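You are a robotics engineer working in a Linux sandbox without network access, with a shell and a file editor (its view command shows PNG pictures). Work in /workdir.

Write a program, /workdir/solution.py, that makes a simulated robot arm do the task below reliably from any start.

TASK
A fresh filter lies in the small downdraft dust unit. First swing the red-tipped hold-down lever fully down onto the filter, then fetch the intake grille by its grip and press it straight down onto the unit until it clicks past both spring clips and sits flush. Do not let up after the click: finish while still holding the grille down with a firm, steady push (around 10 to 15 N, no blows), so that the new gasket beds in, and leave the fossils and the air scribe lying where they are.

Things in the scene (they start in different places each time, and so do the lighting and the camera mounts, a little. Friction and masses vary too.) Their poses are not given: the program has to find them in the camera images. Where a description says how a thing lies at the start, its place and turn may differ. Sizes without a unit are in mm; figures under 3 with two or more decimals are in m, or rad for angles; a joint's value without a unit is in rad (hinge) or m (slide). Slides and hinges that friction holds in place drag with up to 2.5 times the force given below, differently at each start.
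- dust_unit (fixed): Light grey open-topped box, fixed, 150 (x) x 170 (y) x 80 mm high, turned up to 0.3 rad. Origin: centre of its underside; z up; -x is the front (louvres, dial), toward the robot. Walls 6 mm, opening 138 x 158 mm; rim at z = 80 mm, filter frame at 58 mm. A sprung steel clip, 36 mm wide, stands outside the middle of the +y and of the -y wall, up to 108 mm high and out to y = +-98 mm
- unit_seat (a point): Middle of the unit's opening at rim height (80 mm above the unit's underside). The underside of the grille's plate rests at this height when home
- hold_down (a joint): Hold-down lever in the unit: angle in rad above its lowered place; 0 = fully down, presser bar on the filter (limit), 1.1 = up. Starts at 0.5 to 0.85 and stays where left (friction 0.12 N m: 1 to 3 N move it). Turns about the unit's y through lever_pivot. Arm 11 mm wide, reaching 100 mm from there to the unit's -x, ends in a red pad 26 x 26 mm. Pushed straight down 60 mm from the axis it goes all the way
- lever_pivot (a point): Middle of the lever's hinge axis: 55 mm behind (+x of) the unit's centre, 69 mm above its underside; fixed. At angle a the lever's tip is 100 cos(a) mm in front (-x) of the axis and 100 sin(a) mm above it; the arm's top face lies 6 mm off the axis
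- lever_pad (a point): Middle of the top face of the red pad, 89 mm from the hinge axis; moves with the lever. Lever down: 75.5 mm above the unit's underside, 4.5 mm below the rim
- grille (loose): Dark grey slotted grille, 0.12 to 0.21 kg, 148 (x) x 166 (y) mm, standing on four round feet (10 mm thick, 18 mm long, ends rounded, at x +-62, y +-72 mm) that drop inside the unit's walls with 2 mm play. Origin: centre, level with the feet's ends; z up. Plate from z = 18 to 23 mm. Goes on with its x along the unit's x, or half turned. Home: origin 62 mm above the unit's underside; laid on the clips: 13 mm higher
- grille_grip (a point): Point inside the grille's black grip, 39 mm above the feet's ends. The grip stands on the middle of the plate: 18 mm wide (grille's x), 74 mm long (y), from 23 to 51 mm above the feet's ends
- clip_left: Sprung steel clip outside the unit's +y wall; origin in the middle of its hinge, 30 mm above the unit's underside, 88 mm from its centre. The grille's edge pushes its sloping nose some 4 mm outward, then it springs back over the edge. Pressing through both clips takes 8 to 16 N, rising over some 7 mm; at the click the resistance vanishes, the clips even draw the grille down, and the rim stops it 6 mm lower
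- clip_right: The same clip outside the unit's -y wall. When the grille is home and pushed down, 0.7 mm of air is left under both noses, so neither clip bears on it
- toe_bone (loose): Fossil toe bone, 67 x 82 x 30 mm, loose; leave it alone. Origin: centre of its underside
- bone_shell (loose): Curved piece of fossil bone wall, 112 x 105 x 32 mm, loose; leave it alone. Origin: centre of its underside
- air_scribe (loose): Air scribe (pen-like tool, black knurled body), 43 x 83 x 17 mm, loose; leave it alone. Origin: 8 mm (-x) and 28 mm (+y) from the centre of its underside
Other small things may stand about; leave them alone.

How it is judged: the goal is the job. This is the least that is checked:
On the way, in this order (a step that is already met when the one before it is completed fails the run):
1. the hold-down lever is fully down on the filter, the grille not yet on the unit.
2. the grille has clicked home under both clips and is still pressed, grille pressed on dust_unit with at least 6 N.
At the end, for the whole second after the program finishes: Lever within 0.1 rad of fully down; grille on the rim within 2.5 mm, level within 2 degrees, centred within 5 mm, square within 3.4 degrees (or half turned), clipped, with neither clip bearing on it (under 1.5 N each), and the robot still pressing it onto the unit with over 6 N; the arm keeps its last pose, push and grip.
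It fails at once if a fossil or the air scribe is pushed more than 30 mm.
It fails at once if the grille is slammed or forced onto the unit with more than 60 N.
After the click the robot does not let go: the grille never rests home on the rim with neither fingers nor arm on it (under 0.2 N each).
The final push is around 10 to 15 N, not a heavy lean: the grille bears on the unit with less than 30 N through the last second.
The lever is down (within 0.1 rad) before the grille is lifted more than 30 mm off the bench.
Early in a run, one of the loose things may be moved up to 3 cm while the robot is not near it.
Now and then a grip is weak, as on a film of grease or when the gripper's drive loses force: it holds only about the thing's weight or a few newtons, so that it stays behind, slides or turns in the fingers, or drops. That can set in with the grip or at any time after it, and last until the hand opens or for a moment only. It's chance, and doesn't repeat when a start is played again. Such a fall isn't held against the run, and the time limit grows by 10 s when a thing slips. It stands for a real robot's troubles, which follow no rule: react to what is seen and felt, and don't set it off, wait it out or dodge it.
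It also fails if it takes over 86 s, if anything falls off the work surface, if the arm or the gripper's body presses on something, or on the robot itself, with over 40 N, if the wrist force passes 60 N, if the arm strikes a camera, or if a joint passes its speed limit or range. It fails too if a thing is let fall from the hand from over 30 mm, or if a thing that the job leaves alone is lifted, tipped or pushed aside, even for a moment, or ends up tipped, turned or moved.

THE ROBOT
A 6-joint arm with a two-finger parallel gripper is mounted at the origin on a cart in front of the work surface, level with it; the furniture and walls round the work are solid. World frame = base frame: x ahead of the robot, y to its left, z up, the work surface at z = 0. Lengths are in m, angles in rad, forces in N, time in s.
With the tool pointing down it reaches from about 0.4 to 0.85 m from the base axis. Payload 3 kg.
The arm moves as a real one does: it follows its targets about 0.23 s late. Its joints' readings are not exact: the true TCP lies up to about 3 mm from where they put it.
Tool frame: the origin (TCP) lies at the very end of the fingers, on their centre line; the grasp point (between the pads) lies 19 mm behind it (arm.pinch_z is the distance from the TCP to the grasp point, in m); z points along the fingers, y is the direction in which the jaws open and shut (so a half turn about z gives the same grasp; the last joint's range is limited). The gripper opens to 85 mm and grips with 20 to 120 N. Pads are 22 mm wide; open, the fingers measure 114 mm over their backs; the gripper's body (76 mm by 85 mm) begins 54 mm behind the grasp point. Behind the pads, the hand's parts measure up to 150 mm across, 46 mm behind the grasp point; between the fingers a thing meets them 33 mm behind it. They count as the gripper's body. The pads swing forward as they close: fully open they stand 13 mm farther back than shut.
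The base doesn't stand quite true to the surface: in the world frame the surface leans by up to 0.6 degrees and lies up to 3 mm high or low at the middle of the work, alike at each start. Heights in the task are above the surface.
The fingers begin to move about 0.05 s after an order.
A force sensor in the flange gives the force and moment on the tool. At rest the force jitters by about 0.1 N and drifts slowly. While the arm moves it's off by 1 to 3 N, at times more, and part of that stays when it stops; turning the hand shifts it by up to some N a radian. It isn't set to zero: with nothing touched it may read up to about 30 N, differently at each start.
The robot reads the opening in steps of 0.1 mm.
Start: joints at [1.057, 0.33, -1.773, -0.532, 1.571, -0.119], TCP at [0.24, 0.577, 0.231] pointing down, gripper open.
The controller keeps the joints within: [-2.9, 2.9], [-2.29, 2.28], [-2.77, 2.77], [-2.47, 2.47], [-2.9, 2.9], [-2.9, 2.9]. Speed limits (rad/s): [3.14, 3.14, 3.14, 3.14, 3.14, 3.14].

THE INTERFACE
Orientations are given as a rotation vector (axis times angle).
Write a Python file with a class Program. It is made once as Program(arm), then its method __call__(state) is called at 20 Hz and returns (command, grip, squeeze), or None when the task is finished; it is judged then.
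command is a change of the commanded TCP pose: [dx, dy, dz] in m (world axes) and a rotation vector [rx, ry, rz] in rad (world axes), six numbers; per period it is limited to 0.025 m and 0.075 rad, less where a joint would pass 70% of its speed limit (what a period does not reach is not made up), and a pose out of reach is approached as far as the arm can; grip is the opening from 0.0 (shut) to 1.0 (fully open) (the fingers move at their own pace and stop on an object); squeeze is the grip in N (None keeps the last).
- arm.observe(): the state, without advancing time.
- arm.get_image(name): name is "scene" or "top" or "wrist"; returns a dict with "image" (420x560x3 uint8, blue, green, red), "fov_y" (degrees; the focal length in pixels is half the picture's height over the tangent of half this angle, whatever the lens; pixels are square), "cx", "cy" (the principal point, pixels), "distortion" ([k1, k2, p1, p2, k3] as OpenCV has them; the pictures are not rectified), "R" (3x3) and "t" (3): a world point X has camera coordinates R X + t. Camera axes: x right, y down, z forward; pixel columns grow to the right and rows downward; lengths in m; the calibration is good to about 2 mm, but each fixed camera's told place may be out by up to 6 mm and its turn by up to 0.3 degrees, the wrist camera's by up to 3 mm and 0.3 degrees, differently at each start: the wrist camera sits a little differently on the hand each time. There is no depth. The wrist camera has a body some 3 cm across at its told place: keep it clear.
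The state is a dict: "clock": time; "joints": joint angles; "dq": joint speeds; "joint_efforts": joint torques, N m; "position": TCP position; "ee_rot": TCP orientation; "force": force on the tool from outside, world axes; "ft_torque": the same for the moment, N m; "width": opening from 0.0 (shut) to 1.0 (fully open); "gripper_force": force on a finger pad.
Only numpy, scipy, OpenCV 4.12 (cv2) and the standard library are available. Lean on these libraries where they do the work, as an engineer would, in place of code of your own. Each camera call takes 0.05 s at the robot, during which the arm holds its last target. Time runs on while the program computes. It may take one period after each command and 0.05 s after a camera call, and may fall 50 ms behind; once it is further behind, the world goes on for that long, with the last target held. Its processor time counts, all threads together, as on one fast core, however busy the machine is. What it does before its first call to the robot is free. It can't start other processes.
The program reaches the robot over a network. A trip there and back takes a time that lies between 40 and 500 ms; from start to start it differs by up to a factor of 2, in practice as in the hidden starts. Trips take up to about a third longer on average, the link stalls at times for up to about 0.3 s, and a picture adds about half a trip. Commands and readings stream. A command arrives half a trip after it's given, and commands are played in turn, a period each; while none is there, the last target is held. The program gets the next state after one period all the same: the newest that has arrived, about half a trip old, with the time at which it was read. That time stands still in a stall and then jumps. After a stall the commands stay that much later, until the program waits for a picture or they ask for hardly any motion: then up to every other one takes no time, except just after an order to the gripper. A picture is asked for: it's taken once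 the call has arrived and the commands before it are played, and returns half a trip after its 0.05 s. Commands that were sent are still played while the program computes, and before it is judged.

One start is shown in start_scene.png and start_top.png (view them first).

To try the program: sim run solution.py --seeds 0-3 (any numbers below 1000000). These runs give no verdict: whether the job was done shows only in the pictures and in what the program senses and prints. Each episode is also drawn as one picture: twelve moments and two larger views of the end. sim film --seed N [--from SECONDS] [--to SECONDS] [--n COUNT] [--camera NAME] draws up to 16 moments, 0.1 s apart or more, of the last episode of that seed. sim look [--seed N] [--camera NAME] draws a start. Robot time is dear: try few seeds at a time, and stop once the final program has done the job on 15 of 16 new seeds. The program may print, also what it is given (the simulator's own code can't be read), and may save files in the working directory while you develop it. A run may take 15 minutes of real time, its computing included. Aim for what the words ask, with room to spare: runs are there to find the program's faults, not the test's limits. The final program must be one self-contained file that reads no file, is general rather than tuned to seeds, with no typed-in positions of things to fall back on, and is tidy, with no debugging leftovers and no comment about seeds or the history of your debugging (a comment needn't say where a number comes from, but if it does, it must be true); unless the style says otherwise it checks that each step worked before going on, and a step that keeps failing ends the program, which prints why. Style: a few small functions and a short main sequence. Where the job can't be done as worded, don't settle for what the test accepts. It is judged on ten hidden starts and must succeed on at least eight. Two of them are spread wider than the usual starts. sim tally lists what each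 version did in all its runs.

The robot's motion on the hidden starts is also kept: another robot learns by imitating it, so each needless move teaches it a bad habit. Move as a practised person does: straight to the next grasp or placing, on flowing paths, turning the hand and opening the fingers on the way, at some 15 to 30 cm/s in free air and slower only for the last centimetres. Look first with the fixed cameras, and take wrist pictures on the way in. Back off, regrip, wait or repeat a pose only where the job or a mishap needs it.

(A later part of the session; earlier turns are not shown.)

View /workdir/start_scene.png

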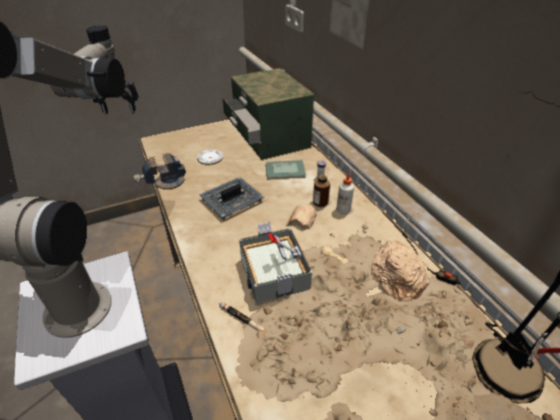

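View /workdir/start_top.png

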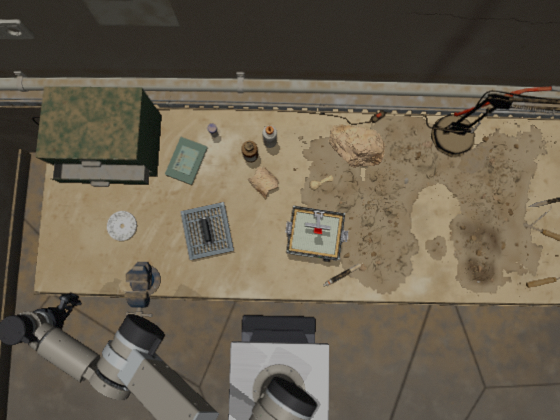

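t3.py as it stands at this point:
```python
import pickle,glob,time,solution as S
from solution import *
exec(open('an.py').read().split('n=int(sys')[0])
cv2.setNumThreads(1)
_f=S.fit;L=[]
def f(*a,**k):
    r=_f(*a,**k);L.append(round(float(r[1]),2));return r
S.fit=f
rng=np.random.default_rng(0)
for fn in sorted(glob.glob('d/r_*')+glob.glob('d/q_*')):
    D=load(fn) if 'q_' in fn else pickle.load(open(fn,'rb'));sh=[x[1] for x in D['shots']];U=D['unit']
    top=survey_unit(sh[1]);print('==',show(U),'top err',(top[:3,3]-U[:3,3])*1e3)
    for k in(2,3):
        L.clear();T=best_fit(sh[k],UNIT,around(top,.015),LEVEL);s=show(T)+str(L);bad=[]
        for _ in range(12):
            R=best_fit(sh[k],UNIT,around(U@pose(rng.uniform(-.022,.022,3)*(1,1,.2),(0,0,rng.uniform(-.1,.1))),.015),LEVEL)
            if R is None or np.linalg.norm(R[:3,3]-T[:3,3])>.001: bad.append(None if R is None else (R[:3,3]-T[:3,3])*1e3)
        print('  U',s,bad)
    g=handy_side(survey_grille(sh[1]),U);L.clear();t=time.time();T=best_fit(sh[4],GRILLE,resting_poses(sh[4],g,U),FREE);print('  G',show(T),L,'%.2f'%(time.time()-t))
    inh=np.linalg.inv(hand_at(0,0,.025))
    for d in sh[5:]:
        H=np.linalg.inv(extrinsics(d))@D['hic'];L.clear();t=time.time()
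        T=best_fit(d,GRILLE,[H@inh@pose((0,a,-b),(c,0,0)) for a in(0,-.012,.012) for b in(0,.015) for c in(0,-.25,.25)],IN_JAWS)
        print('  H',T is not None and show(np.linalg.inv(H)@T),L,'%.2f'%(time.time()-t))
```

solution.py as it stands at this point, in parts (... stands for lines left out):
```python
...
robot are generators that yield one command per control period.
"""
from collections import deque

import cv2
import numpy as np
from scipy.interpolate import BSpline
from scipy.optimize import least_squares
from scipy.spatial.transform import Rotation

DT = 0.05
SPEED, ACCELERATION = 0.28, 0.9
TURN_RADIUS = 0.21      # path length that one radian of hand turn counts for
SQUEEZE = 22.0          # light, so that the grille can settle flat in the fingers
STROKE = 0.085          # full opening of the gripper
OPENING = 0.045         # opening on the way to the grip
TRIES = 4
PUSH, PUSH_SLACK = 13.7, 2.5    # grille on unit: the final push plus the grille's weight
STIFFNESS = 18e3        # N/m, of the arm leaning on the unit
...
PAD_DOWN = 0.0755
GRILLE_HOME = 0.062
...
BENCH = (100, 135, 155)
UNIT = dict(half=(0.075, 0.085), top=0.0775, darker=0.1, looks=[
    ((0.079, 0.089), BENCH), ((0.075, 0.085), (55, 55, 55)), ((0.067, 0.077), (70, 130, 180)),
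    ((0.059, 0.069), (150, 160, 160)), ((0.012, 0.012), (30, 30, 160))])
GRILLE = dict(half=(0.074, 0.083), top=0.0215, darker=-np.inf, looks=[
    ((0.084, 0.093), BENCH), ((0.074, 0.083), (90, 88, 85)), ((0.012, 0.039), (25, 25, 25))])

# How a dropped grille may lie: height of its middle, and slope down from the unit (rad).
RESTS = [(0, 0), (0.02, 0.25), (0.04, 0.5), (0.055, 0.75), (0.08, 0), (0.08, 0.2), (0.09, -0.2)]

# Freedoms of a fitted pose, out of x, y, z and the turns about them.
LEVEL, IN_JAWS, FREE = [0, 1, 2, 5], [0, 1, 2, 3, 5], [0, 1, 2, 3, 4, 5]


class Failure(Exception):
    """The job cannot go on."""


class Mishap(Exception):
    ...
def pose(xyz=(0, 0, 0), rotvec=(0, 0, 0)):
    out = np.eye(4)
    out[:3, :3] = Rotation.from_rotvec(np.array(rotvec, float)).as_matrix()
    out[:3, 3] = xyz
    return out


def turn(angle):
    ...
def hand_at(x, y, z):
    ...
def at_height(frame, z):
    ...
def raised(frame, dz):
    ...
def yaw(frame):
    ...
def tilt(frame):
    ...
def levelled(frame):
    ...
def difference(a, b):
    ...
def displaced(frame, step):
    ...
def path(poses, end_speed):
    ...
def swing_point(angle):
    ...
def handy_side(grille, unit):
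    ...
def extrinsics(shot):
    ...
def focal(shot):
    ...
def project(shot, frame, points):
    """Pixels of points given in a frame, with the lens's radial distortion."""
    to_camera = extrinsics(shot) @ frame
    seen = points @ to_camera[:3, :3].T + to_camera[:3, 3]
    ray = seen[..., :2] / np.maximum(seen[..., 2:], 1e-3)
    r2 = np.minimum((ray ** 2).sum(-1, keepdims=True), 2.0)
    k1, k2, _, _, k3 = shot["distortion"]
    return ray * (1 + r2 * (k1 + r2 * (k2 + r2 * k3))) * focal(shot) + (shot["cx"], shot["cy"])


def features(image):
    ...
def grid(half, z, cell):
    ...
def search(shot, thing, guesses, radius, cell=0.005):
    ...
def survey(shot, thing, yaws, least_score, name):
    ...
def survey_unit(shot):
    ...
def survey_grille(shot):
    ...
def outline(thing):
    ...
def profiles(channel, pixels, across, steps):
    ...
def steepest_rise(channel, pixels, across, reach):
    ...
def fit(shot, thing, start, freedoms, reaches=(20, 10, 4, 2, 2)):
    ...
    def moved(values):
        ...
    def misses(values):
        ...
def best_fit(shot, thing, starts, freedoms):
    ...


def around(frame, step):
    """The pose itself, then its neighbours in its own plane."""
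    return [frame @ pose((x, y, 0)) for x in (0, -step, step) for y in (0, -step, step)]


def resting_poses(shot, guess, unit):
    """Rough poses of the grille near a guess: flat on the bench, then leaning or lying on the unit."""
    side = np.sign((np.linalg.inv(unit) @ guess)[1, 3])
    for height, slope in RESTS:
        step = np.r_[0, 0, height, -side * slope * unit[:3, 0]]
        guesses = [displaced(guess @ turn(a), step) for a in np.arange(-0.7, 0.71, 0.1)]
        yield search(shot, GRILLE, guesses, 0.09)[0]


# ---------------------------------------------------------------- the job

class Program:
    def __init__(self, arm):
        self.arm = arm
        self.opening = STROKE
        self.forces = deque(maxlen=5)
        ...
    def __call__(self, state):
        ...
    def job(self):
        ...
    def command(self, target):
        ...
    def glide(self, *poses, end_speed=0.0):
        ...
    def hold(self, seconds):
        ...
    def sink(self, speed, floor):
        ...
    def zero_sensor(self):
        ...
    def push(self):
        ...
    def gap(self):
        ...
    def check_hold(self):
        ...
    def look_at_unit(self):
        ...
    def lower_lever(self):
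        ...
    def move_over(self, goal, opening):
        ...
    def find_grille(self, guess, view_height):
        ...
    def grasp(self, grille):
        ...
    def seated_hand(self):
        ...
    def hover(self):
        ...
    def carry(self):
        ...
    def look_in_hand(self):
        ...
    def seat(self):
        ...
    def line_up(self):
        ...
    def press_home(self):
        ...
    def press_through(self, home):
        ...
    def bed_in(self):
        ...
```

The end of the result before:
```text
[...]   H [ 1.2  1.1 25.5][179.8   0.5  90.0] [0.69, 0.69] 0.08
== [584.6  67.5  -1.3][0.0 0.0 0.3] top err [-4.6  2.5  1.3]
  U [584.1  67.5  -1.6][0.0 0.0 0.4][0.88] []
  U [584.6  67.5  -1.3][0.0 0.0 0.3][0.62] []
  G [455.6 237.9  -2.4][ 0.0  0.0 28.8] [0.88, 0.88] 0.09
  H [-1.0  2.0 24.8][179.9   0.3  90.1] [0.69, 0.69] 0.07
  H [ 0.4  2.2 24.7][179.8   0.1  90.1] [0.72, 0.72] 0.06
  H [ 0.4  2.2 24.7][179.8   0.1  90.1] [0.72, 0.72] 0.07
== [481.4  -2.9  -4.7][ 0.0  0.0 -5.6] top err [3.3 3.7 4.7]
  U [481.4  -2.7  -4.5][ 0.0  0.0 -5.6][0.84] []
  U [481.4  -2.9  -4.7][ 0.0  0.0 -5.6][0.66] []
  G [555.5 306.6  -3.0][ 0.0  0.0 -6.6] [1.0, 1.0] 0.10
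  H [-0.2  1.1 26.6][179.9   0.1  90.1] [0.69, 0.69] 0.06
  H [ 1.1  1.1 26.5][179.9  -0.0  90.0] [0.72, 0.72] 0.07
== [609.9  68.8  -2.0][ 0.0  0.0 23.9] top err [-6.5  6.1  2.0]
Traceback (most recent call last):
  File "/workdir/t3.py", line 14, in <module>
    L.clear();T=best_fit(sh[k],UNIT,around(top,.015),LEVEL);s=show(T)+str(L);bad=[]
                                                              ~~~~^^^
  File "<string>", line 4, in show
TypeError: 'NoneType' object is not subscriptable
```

```bash
cd /workdir; rm d/r_1799215419656495749.pkl; python3 t3.py | tail -24
cat > hook_drop.py <<'E'

_seen={}
def hook(s,st,r):
    # development only: let the grille fall once, at a set distance from the unit
    if 'carry' in s.phase() or 'line_up' in s.phase():
        d=np.linalg.norm(s.target[:2,3]-s.unit[:2,3])
        if 'n' not in _seen and d<DIST: _seen['n']=0
    if 'n' in _seen and _seen['n']<5:
        _seen['n']+=1; return r[0],0.28,r[2]
    return r
E
for p in "0.16 5" "0.10 6" "0.05 7" "0.012 8"; do set -- $p; (cat solution.py wrap.py hook_drop.py; echo "DIST=$1") > drop$2.py; sim run drop$2.py --seeds $2; done; python3 an.py 4
```

View /workdir/m.png

```text
  G [555.5 306.6  -3.0][ 0.0  0.0 -6.6] [1.0, 1.0] 0.14
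  H [-0.2  1.1 26.6][179.9   0.1  90.1] [0.69, 0.69] 0.09
  H [ 1.1  1.1 26.5][179.9  -0.0  90.0] [0.72, 0.72] 0.11
== [481.5  -2.9  -4.6][ 0.0  0.0 -5.6] top err [3.2 3.7 4.6]
  U [481.2  -3.4  -4.4][ 0.0  0.0 -5.6][0.91] []
  U [481.5  -2.9  -4.6][ 0.0  0.0 -5.6][0.66] []
  G [555.5 306.7  -3.1][ 0.0  0.0 -6.6] [1.0, 1.0] 0.09
  H [-0.3  1.1 26.4][179.9   0.1  90.1] [0.69, 0.69] 0.05
  H [ 0.9  1.1 26.3][179.9  -0.0  90.0] [0.72, 0.72] 0.05
  H [ 0.9  1.1 26.3][179.9  -0.0  90.0] [0.72, 0.72] 0.05
== [469.7  26.4  -6.2][ 0.0  0.0 -5.7] top err [-7.3  1.7  6.2]
  U [468.9  25.9  -6.0][ 0.0  0.0 -5.7][0.78] []
  U [469.7  26.4  -6.2][ 0.0  0.0 -5.7][0.66] [array([-10.8,   3.8, -29.7])]
  G [538.2 445.6  -4.8][  0.0   0.0 -35.6] [1.0, 1.0] 0.13
  H [ 0.2  0.6 27.5][179.9   0.1  89.9] [0.66, 0.66] 0.07
  H [ 1.3  0.5 27.5][179.9   0.0  89.9] [0.66, 0.66] 0.07
  H [ 1.3  0.5 27.5][179.9   0.0  89.9] [0.66, 0.66] 0.09
== [612.0  66.3  -2.3][ 0.0  0.0 24.1] top err [-8.5  8.6  2.3]
  U [610.6  67.5  -2.2][ 0.0  0.0 24.1][0.59] []
  U [612.0  66.3  -2.3][ 0.0  0.0 24.1][0.0, 0.66] [array([-11.1,  -2.1, -30.1])]
  G [552.6 280.0  -2.2][ 0.0  0.0 54.6] [0.62, 0.62] 0.14
  H [-0.6 -1.5 25.4][-180.0   -0.2   89.9] [0.69, 0.69] 0.10
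  H [ 1.1 -1.7 24.4][-179.2   -0.3   89.9] [0.69, 0.69] 0.08
  H [ 1.2 -1.7 24.4][-179.2   -0.3   89.9] [0.69, 0.69] 0.07
seed 5: ran (29.65 s, 0.17 s of it while the program computed)
  peaks (forces smoothed over 0.04 s; joint_speed as a share of its limit): {'wrist_N': 26.62, 'joint_speed': 0.27}
  printed:
    Fetching the grille again: it slipped out of the fingers
    Fetching the grille again: it slipped out of the fingers
    Done: the grille is home and pressed.
    id [597. -11.  -5.]
seed 5 drawn, picture: /workdir/pics/film_16_5.png
1 run
seed 6: stopped at 16.67 s: the force at the wrist passed 60 N (16.67 s, 0.53 s of it while the program computed)
  peaks (forces smoothed over 0.04 s; joint_speed as a share of its limit): {'wrist_N': 77.47, 'joint_speed': 0.32}
  printed:
    Fetching the grille again: it is not seen in the fingers
seed 6 drawn, picture: /workdir/pics/film_17_6.png
1 run
seed 7: stopped at 17.11 s: the force at the wrist passed 60 N (17.11 s, 0.99 s of it while the program computed)
  peaks (forces smoothed over 0.04 s; joint_speed as a share of its limit): {'wrist_N': 68.3, 'joint_speed': 0.66}
  printed:
    Fetching the grille again: it is not seen in the fingers
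seed 7 drawn, picture: /workdir/pics/film_18_7.png
1 run
seed 8: stopped at 14.55 s: the force at the wrist passed 60 N (14.55 s, 0.12 s of it while the program computed)
  peaks (forces smoothed over 0.04 s; joint_speed as a share of its limit): {'wrist_N': 64.53, 'joint_speed': 0.35}
  printed:
    Fetching the grille again: it slipped out of the fingers
seed 8 drawn, picture: /workdir/pics/film_19_8.png
1 run
== d/q_1799216116580550016.pkl unit [597.0 -11.3  -4.6][0.0 0.0 1.0] off 2.1
  fit U [596.3 -11.5  -5.3][0.  0.  1.1] 0.81
  fit U [597.  -11.3  -4.6][0. 0. 1.] 0.66
  fit G [491.1 313.1  -4.4][-0.1 -0.2 58.8] 0.72
  fit G [491.1 313.1  -4.4][ 0.   0.  58.8] 0.72
  fit G [552.  175.3  -4.8][ 0.5  0.1 17.4] 0.88
  fit G [552.  175.3  -4.9][ 0.   0.  17.4] 0.88
  fit G [552.3 175.2  -4.6][-0.  -0.2 17.4] 0.97
  fit G [552.3 175.2  -4.6][ 0.   0.  17.4] 0.97
  fit G [591.8  17.9 116.1][0.3 0.3 1.9] 0.66
  fit G [591.7  17.8 116.2][0.  0.  1.8] 0.66
  fit G [597.9  -9.7  57.1][ 0.3 -0.1  1.1] 0.66
  fit G [598.   -9.8  57.2][0.  0.  1.1] 0.66
 lower_lever/glide@0.0 lower_lever/hold@3.9 lower_lever/glide@3.9 lower_lever@5.1 find_grille/move_over@6.8 grasp/glide@8.7 grasp/hold@9.9 grasp@10.2 carry@10.6 find_grille/move_over@12.6 grasp/glide@13.6 grasp/hold@14.9 grasp@15.2 carry@15.8 find_grille/move_over@16.5 grasp/glide@17.2 grasp/hold@18.5 grasp@18.8 carry@19.3 seat/line_up@20.9 seat/press_home/press_through@21.6 seat/press_home/bed_in@23.6 end@26.6
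inhand [-0.3  1.3 27.7][179.9   0.3  90.1]
maxFz 12.6
26.62 end                cmd -1.65 pos [ 0.8 -0.0 -0.1] F [-5.6  0.1 12.3] M(Ncm) [  8.8 -40.7   3.4] w 17.4 g 29
27.78 end                cmd -1.65 pos [ 0.8 -0.0 -0.1] F [-5.7  0.1 12.0] M(Ncm) [ 11.5 -44.8   1.2] w 17.4 g 29
== d/q_1799216206801192193.pkl unit [504.0   3.8  -1.5][0.0 0.0 4.3] off -1.6
  fit U [503.1   3.4  -1.3][0.  0.  4.3] 0.91
  fit U [504.    3.8  -1.5][0.  0.  4.3] 0.66
  fit G [ 5.582e+02  3.321e+02 -4.000e-01][-0.1 -0.1  5.2] 0.91
  fit G [ 5.582e+02  3.321e+02 -3.000e-01][0.  0.  5.2] 0.91
  fit G [508.3  31.3 119.9][0.1 0.1 4.1] 0.00
  fit G [508.3  31.3 119.9][-14.2   0.1   4.1] 0.00
  fit G [508.3  31.3 119.9][14.4  0.1  4.1] 0.00
  fit G [508.3  31.3 104.9][0.1 0.1 4.1] 0.00
  fit G [508.3  31.3 104.9][-14.2   0.1   4.1] 0.00
  fit G [508.3  31.3 104.9][14.4  0.1  4.1] 0.00
  fit G [509.2  19.3 119.9][0.1 0.1 4.1] 0.00
  fit G [509.2  19.3 119.9][-14.2   0.1   4.1] 0.00
  fit G [509.2  19.3 119.9][14.4  0.1  4.1] 0.00
  fit G [509.1  19.4 104.9][0.1 0.1 4.1] 0.00
  fit G [507.9  22.6  80.3][-38.9   5.   13.9] 0.09
  fit G [509.1  19.4 104.9][14.4  0.1  4.1] 0.00
  fit G [507.4  43.3 119.9][0.1 0.1 4.1] 0.00
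  fit G [507.4  43.3 119.9][-14.2   0.1   4.1] 0.00
  fit G [507.4  43.3 119.9][14.4  0.1  4.1] 0.00
  fit G [515.   43.   90.9][1.4 0.1 3.7] 0.03
  fit G [507.4  43.3 104.9][-14.2   0.1   4.1] 0.00
  fit G [500.6  46.2  57.5][0.  0.1 4.3] 0.06
  fit G [537.8 163.   20.4][-18.5  23.  -33.8] 0.06
  fit G [537.9 163.   20.8][-18.5  23.4 -33.9] 0.06
  fit G [538.1 163.1  21.1][-18.4  23.8 -34. ] 0.03
  fit G [541.1 142.6 -43.3][-27.1   1.5 -30.5] 0.47
  fit G [520.1 147.2  35.8][-45.   -8.  -29.2] 0.06
  fit G [525.8 162.7  35.7][-29.3  -0.3 -30.2] 0.38
  fit G [523.5 170.2 106.4][ 11.    3.4 -12.7] 0.00
 lower_lever/glide@0.0 lower_lever/hold@3.3 lower_lever/glide@3.4 lower_lever@4.6 find_grille/move_over@7.9 grasp/glide@9.7 grasp/hold@10.7 grasp@10.9 carry@11.4 find_grille/move_over@13.4 grasp/glide@14.8
== d/q_1799216254335957228.pkl unit [513.1  58.2  -2.7][ 0.0  0.0 -0.7] off -0.1
  fit U [512.5  57.6  -2.7][ 0.   0.  -0.7] 0.84
  fit U [513.1  58.2  -2.7][ 0.   0.  -0.7] 0.66
  fit G [525.2 375.9  -1.9][-0.4 -0.1 63.2] 0.88
  fit G [525.2 375.9  -1.8][ 0.   0.  63.2] 0.88
  fit G [512.5  89.3 116.3][0.1 0.4 1.4] 0.00
  fit G [503.   85.4 115.7][5.6 0.7 5.5] 0.00
  fit G [512.5  89.3 116.3][14.4  0.4  1.4] 0.00
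  fit G [508.8  87.  100. ][6.4 0.2 5.7] 0.03
  fit G [513.9  88.2  86.7][-6.8  0.2  0.7] 0.09
  fit G [508.6  86.9 100.5][ 6.2 -0.4  5.6] 0.03
  fit G [512.8  77.3 116.3][0.1 0.4 1.4] 0.00
  fit G [505.1  86.  110.3][6.2 0.7 5.7] 0.03
  fit G [512.8  77.3 116.3][14.4  0.4  1.4] 0.00
  fit G [508.8  87.  100.1][6.4 0.1 5.7] 0.06
  fit G [514.2  80.6  86.9][-7.5  0.2  0.4] 0.09
  fit G [509.9  75.6  96. ][14.4  1.  -0.9] 0.06
  fit G [512.2 101.2 116.4][0.1 0.4 1.4] 0.00
  fit G [516.8  97.4  77.7][0.7 0.6 3.6] 0.06
  fit G [512.2 101.2 116.4][14.4  0.4  1.4] 0.00
  fit G [515.7 103.4  79.7][-11.7   0.1  -1.3] 0.00
  fit G [525.4  51.6  62.4][8.5 0.7 6.6] 0.00
  fit G [516.2  91.3  80.3][-11.5   0.5  -1.2] 0.12
  fit G [490.  124.8   3.2][  7.8 -12.4   5.1] 0.72
 lower_lever/glide@0.0 lower_lever/hold@3.5 lower_lever/glide@3.6 lower_lever@4.7 find_grille/move_over@7.6 grasp/glide@9.6 grasp/hold@10.7 grasp@10.9 carry@11.4 find_grille/move_over@13.6 grasp/glide@15.7
== d/q_1799216301891721729.pkl unit [453.0  57.8  -4.0][ 0.0  0.0 18.3] off 0.6
  fit U [452.9  57.2  -3.7][ 0.   0.  18.4] 0.84
  fit U [453.   57.8  -4. ][ 0.   0.  18.3] 0.66
  fit G [509.  294.   -2.8][-0.3 -0.2 29.8] 1.00
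  fit G [509.  294.   -2.6][ 0.   0.  29.8] 1.00
  fit G [457.1  82.6 109.8][-0.1  0.1 18.8] 0.59
  fit G [457.1  82.6 109.8][ 0.   0.  18.8] 0.66
 lower_lever/glide@0.0 lower_lever/hold@3.4 lower_lever/glide@3.5 lower_lever@4.8 find_grille/move_over@7.9 grasp/glide@9.4 grasp/hold@10.6 grasp@10.8 carry@11.4 seat/line_up@13.2 seat/press_home/press_through@14.1 find_grille/move_over@14.3
inhand [-2.0 -0.7 33.8][179.9   0.1  90.0]
maxFz 1.2
12.64 carry              cmd 59.99 pos [120.8 187.9  56.9] F [0.8 0.4 0.9] M(Ncm) [-0.4  5.7  0.9] w 17.4 g 28
14.41 d_grille/move_over cmd 29.75 pos [ 0.8  1.1 34.6] F [-0.1 -1.0 -0.1] M(Ncm) [18.2 -1.6  0.4] w 0.2 g 0
```

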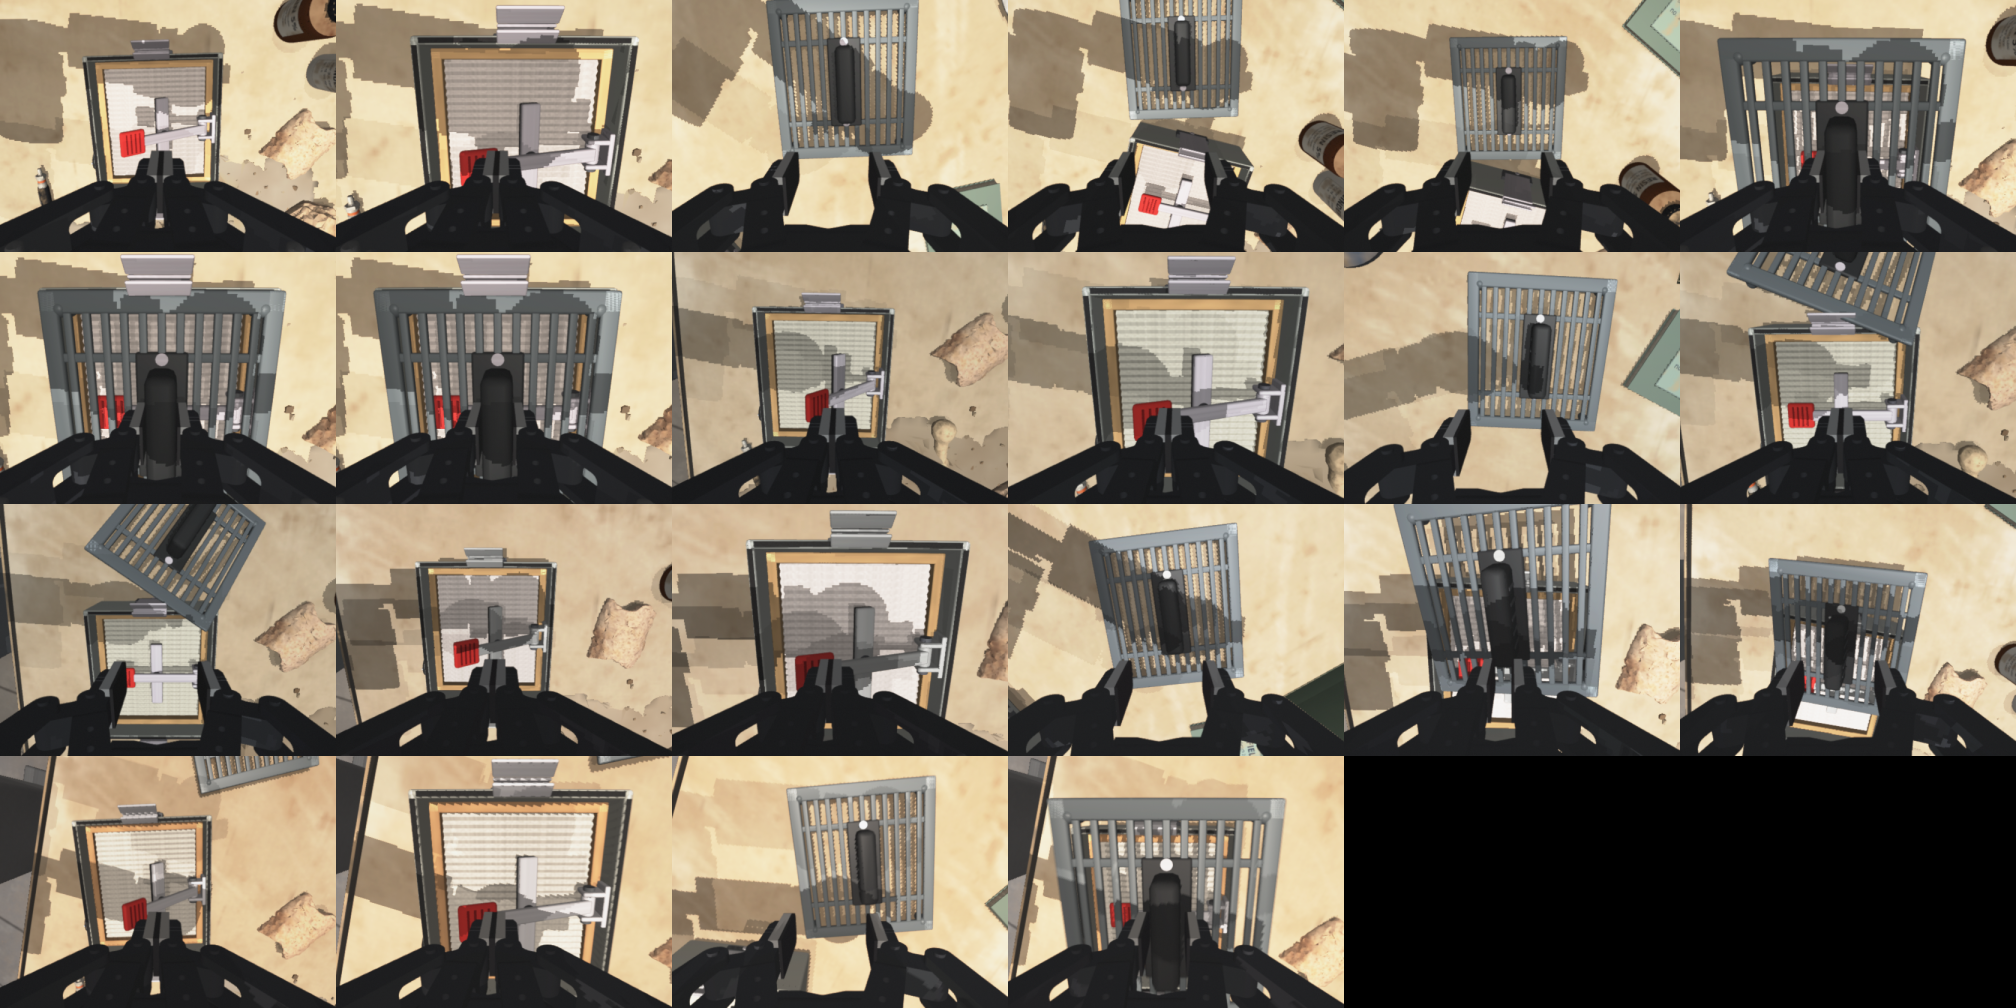

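```bash
cd /workdir; cat > t4.py <<'E'
exec(open('an.py').read().split('n=int(sys')[0])
fs=sorted(glob.glob('d/q_*'))[-4:];Ds=[load(f) for f in fs]
d=Ds[3]['shots'][4][1];T=best_fit(d,GRILLE,[pose((.509,.294,-.0026),(0,0,.52))],LEVEL)
o=[]
for z in(.023,.051):
    v=cv2.remap(d['image'],project(d,T,grid((.09,.1),z,.00025)).astype(np.float32),None,cv2.INTER_CUBIC)
    v=cv2.convertScaleAbs(v,alpha=1.3)
    for k in range(0,801,40): cv2.line(v,(k,0),(k,12),(0,0,255));cv2.line(v,(0,k),(12,k),(0,0,255))
    o.append(v)
b=np.hstack([cv2.resize(Ds[i]['shots'][-1][1]['image'],(801,600)) for i in(1,2)])
cv2.imwrite('m.png',np.vstack([np.hstack(o),b]))
E
python3 t4.py
```

View /workdir/m.png

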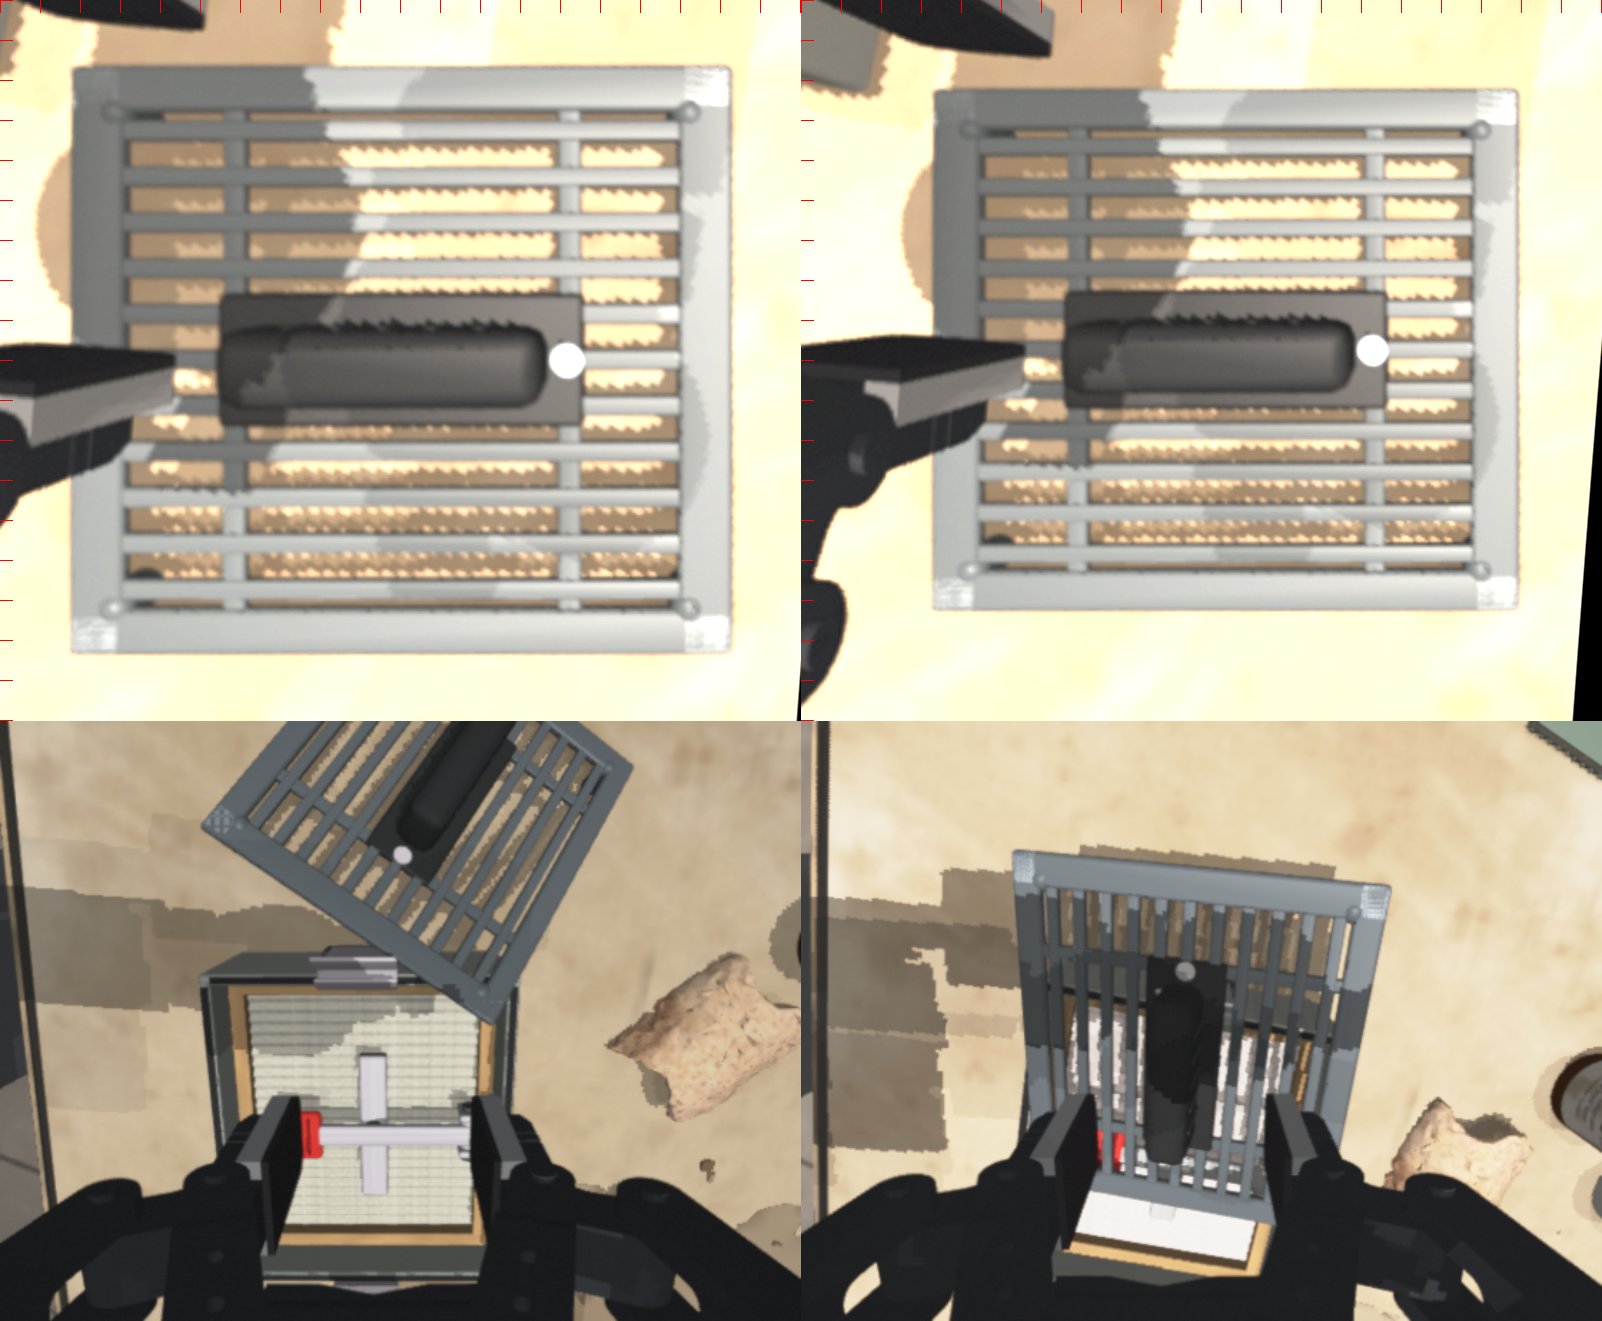

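```bash
cd /workdir; python3 - <<'E'
s=open('solution.py').read()
def rep(a,b,n=1):
    global s
    assert s.count(a)==n,a
    s=s.replace(a,b)
rep('import least_squares','import differential_evolution, least_squares')
rep('''    out = np.eye(4)
    out[:3, :3] = Rotation.from_rotvec(np.array(rotvec, float)).as_matrix()
    out[:3, 3] = xyz
''','''    """A pose, or a stack of them, from position and rotation vector."""
    out = np.tile(np.eye(4), np.shape(rotvec)[:-1] + (1, 1))
    out[..., :3, :3] = Rotation.from_rotvec(np.array(rotvec, float)).as_matrix()
    out[..., :3, 3] = xyz
''')
rep('points @ to_camera[:3, :3].T + to_camera[:3, 3]','points @ to_camera[..., :3, :3].swapaxes(-1, -2) + to_camera[..., None, :3, 3]')
i=s.index('# How a dropped');j=s.index('\n# Freedoms')
s=s[:i].rstrip()+'\n'+s[j:]
i=s.index('def resting_poses');j=s.index('# ---------------------------------------------------------------- the job')
s=s[:i]+'''def grille_on_bench(shot, guess):
    """The grille standing on its feet near the guess, or None."""
    rough, _ = search(shot, GRILLE, [guess @ turn(a) for a in np.arange(-0.7, 0.71, 0.1)], 0.08)
    grille = best_fit(shot, GRILLE, [rough], FREE)
    if grille is not None and tilt(grille) < 0.05 and abs(grille[2, 3] - guess[2, 3]) < 0.008:
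        return grille
    return None


def grille_pattern():
    """Pairs of points on the grille, the first of which looks darker or greyer than the second."""
    edge, tangents = outline(GRILLE)
    outward = 0.003 * np.cross((0, 0, 1), tangents)
    pairs = [np.stack([edge - outward, edge + outward], axis=1)]
    for y in (-0.064, -0.052, -0.03, -0.01, 0.01, 0.03, 0.052, 0.064):
        for x in 0.0115 * np.arange(-4, 5):
            if abs(x) > 0.02 or abs(y) > 0.045:   # a slat and the slots beside it
                pairs += [[[(x, y, 0.022), (x + side * 0.00575, y, 0.022)]] for side in (-1, 1)]
    for y in np.linspace(-0.03, 0.03, 12):        # the black grip and the slats beside it
        pairs += [[[(0, y, 0.05), (x, y, 0.022)]] for x in (-0.023, 0.023)]
    return np.concatenate(pairs)


def grille_anyhow(shot, guess):
    """The grille near the guess, also leaning or lying on the unit, by its whole pattern; or None."""
    pairs = grille_pattern()
    look = cv2.GaussianBlur(features(shot["image"]).sum(-1), None, 1.0)

    def misfit(values):
        frames = guess @ pose(values[:3].T, values[3:].T)
        pixels = project(shot, frames, pairs.reshape(-1, 3)).astype(np.float32)
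        seen = cv2.remap(look, pixels, None, cv2.INTER_LINEAR, borderMode=cv2.BORDER_REPLICATE)
        return -np.tanh(4 * (seen[:, 1::2] - seen[:, ::2])).mean(1)

    slopes = [(0, 0), (0.5, 0), (-0.5, 0), (0, 0.5), (0, -0.5)]
    starts = [search(shot, GRILLE, [guess @ pose((0, 0, z), (*slope, a))], 0.1)[0]
              for z in (0.01, 0.045, 0.08) for slope in slopes for a in np.arange(-0.9, 0.91, 0.15)]
    starts = [difference(np.eye(4), np.linalg.inv(guess) @ start) for start in starts]
    bounds = [(-0.13, 0.13)] * 2 + [(-0.01, 0.11)] + [(-0.9, 0.9)] * 2 + [(-1.1, 1.1)]
    best = differential_evolution(misfit, bounds, init=starts, strategy="randtobest1bin", recombination=0.9,
                                  maxiter=120, polish=False, vectorized=True, updating="deferred", seed=SEED)
    grille_anyhow.f=best.fun
    return guess @ pose(best.x[:3], best.x[3:]) if best.fun < -0.3 else None


'''+s[j:]
open('solution.py','w').write(s)
E
cat > t5.py <<'E'
exec(open('an.py').read().split('n=int(sys')[0])
import solution as S,time
cv2.setNumThreads(1)
fs=sorted(glob.glob('d/q_*'))[-4:];Ds=[load(f) for f in fs]
cases=[(Ds[0],5),(Ds[0],6),(Ds[1],-1),(Ds[2],-1),(Ds[2],-2),(Ds[3],4),(Ds[1],2)]
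o=[]
for D,k in cases:
    d=D['shots'][k][1];H=np.linalg.inv(extrinsics(d))@D['hic'];g=at_height(levelled(H@np.linalg.inv(hand_at(0,0,0))),D['unit'][2,3])
    if D is Ds[1] and k==-1: g=g@pose((0,.05,0))
    b=grille_on_bench(d,g);print('bench',b is not None and show(b));im=d['image'].copy()
    for S.SEED in range(4):
        t=time.time();T=grille_anyhow(d,g);print('  ',T is not None and show(T),'%.2f %.1fs'%(grille_anyhow.f,time.time()-t))
    if T is not None:
        for p in project(d,T,grille_pattern()[:,0]): cv2.circle(im,tuple(np.round(p).astype(int)),1,(0,255,0))
    o.append(im)
o+=[im*0]*2
cv2.imwrite('m.png',np.vstack([np.hstack(o[i:i+3]) for i in(0,3,6)]))
E
python3 t5.py
```

View /workdir/m.png

```text
bench [552.0 175.3  -4.9][ 0.0  0.0 17.4]
   [552.5 175.3  -4.8][ 1.6 -0.5 16.7] -0.85 3.4s
   [552.9 175.3  -5.1][ 2.3 -1.3 17.1] -0.85 3.0s
   [551.6 175.8  -3.4][-3.8  1.3 17.1] -0.85 2.9s
   [552.6 176.0  -4.6][ 1.9 -1.8 17.1] -0.85 1.7s
bench [552.3 175.2  -4.6][ 0.0  0.0 17.4]
   [553.6 175.2  -2.8][ 4.0 -3.9 17.6] -0.91 2.0s
   [552.8 175.3  -4.0][ 3.9 -1.3 17.7] -0.91 1.9s
   [553.7 175.9  -2.3][ 2.8 -4.0 17.8] -0.91 2.5s
   [553.8 175.8  -1.5][ 2.9 -4.1 17.8] -0.91 2.3s
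bench False
   [525.8 161.8  41.8][-30.2  -1.1 -30.3] -0.72 2.4s
   [525.5 161.2  42.4][-31.1  -0.9 -30.7] -0.72 2.3s
   [525.2 162.0  42.0][-30.4  -0.3 -30.7] -0.72 3.5s
   [525.6 161.8  40.6][-30.0  -0.8 -30.5] -0.72 3.6s
bench False
   [513.8 125.8  75.3][ 8.2 -6.1  5.4] -0.79 2.4s
   [514.2 125.7  74.5][ 8.1 -6.8  5.2] -0.79 2.8s
   [514.1 126.2  76.0][ 8.4 -7.3  5.2] -0.78 2.6s
   [514.1 125.4  74.1][ 8.0 -7.2  5.5] -0.78 2.3s
bench False
   [514.6 132.3  74.7][14.4 -9.4  4.7] -0.67 2.7s
   [514.3 132.2  73.9][14.2 -8.9  5.0] -0.66 2.8s
   [515.2 132.3  76.1][15.9 -8.5  4.0] -0.67 2.8s
   [515.3 132.4  75.9][15.4 -8.2  4.4] -0.67 3.9s
bench [509.0 294.0  -2.6][ 0.0  0.0 29.8]
   [508.7 293.6   1.6][ 2.5  0.6 30.1] -0.95 2.3s
   [507.4 295.1   0.2][ 3.1  1.4 29.9] -0.95 3.6s
   [510.1 293.0  -1.4][ 2.6 -1.7 30.0] -0.96 3.8s
   [509.5 292.8  -0.2][ 2.8 -0.5 30.2] -0.96 3.6s
bench False
   [504.4   7.9  75.5][ 4.0 24.0  5.6] -0.43 3.8s
   [505.6  13.2  57.9][11.2 11.3  6.3] -0.32 2.9s
   [511.3   7.3  24.0][4.9 2.9 3.0] -0.51 3.1s
   [511.8   6.8  22.3][3.7 1.7 2.7] -0.51 3.0s
```

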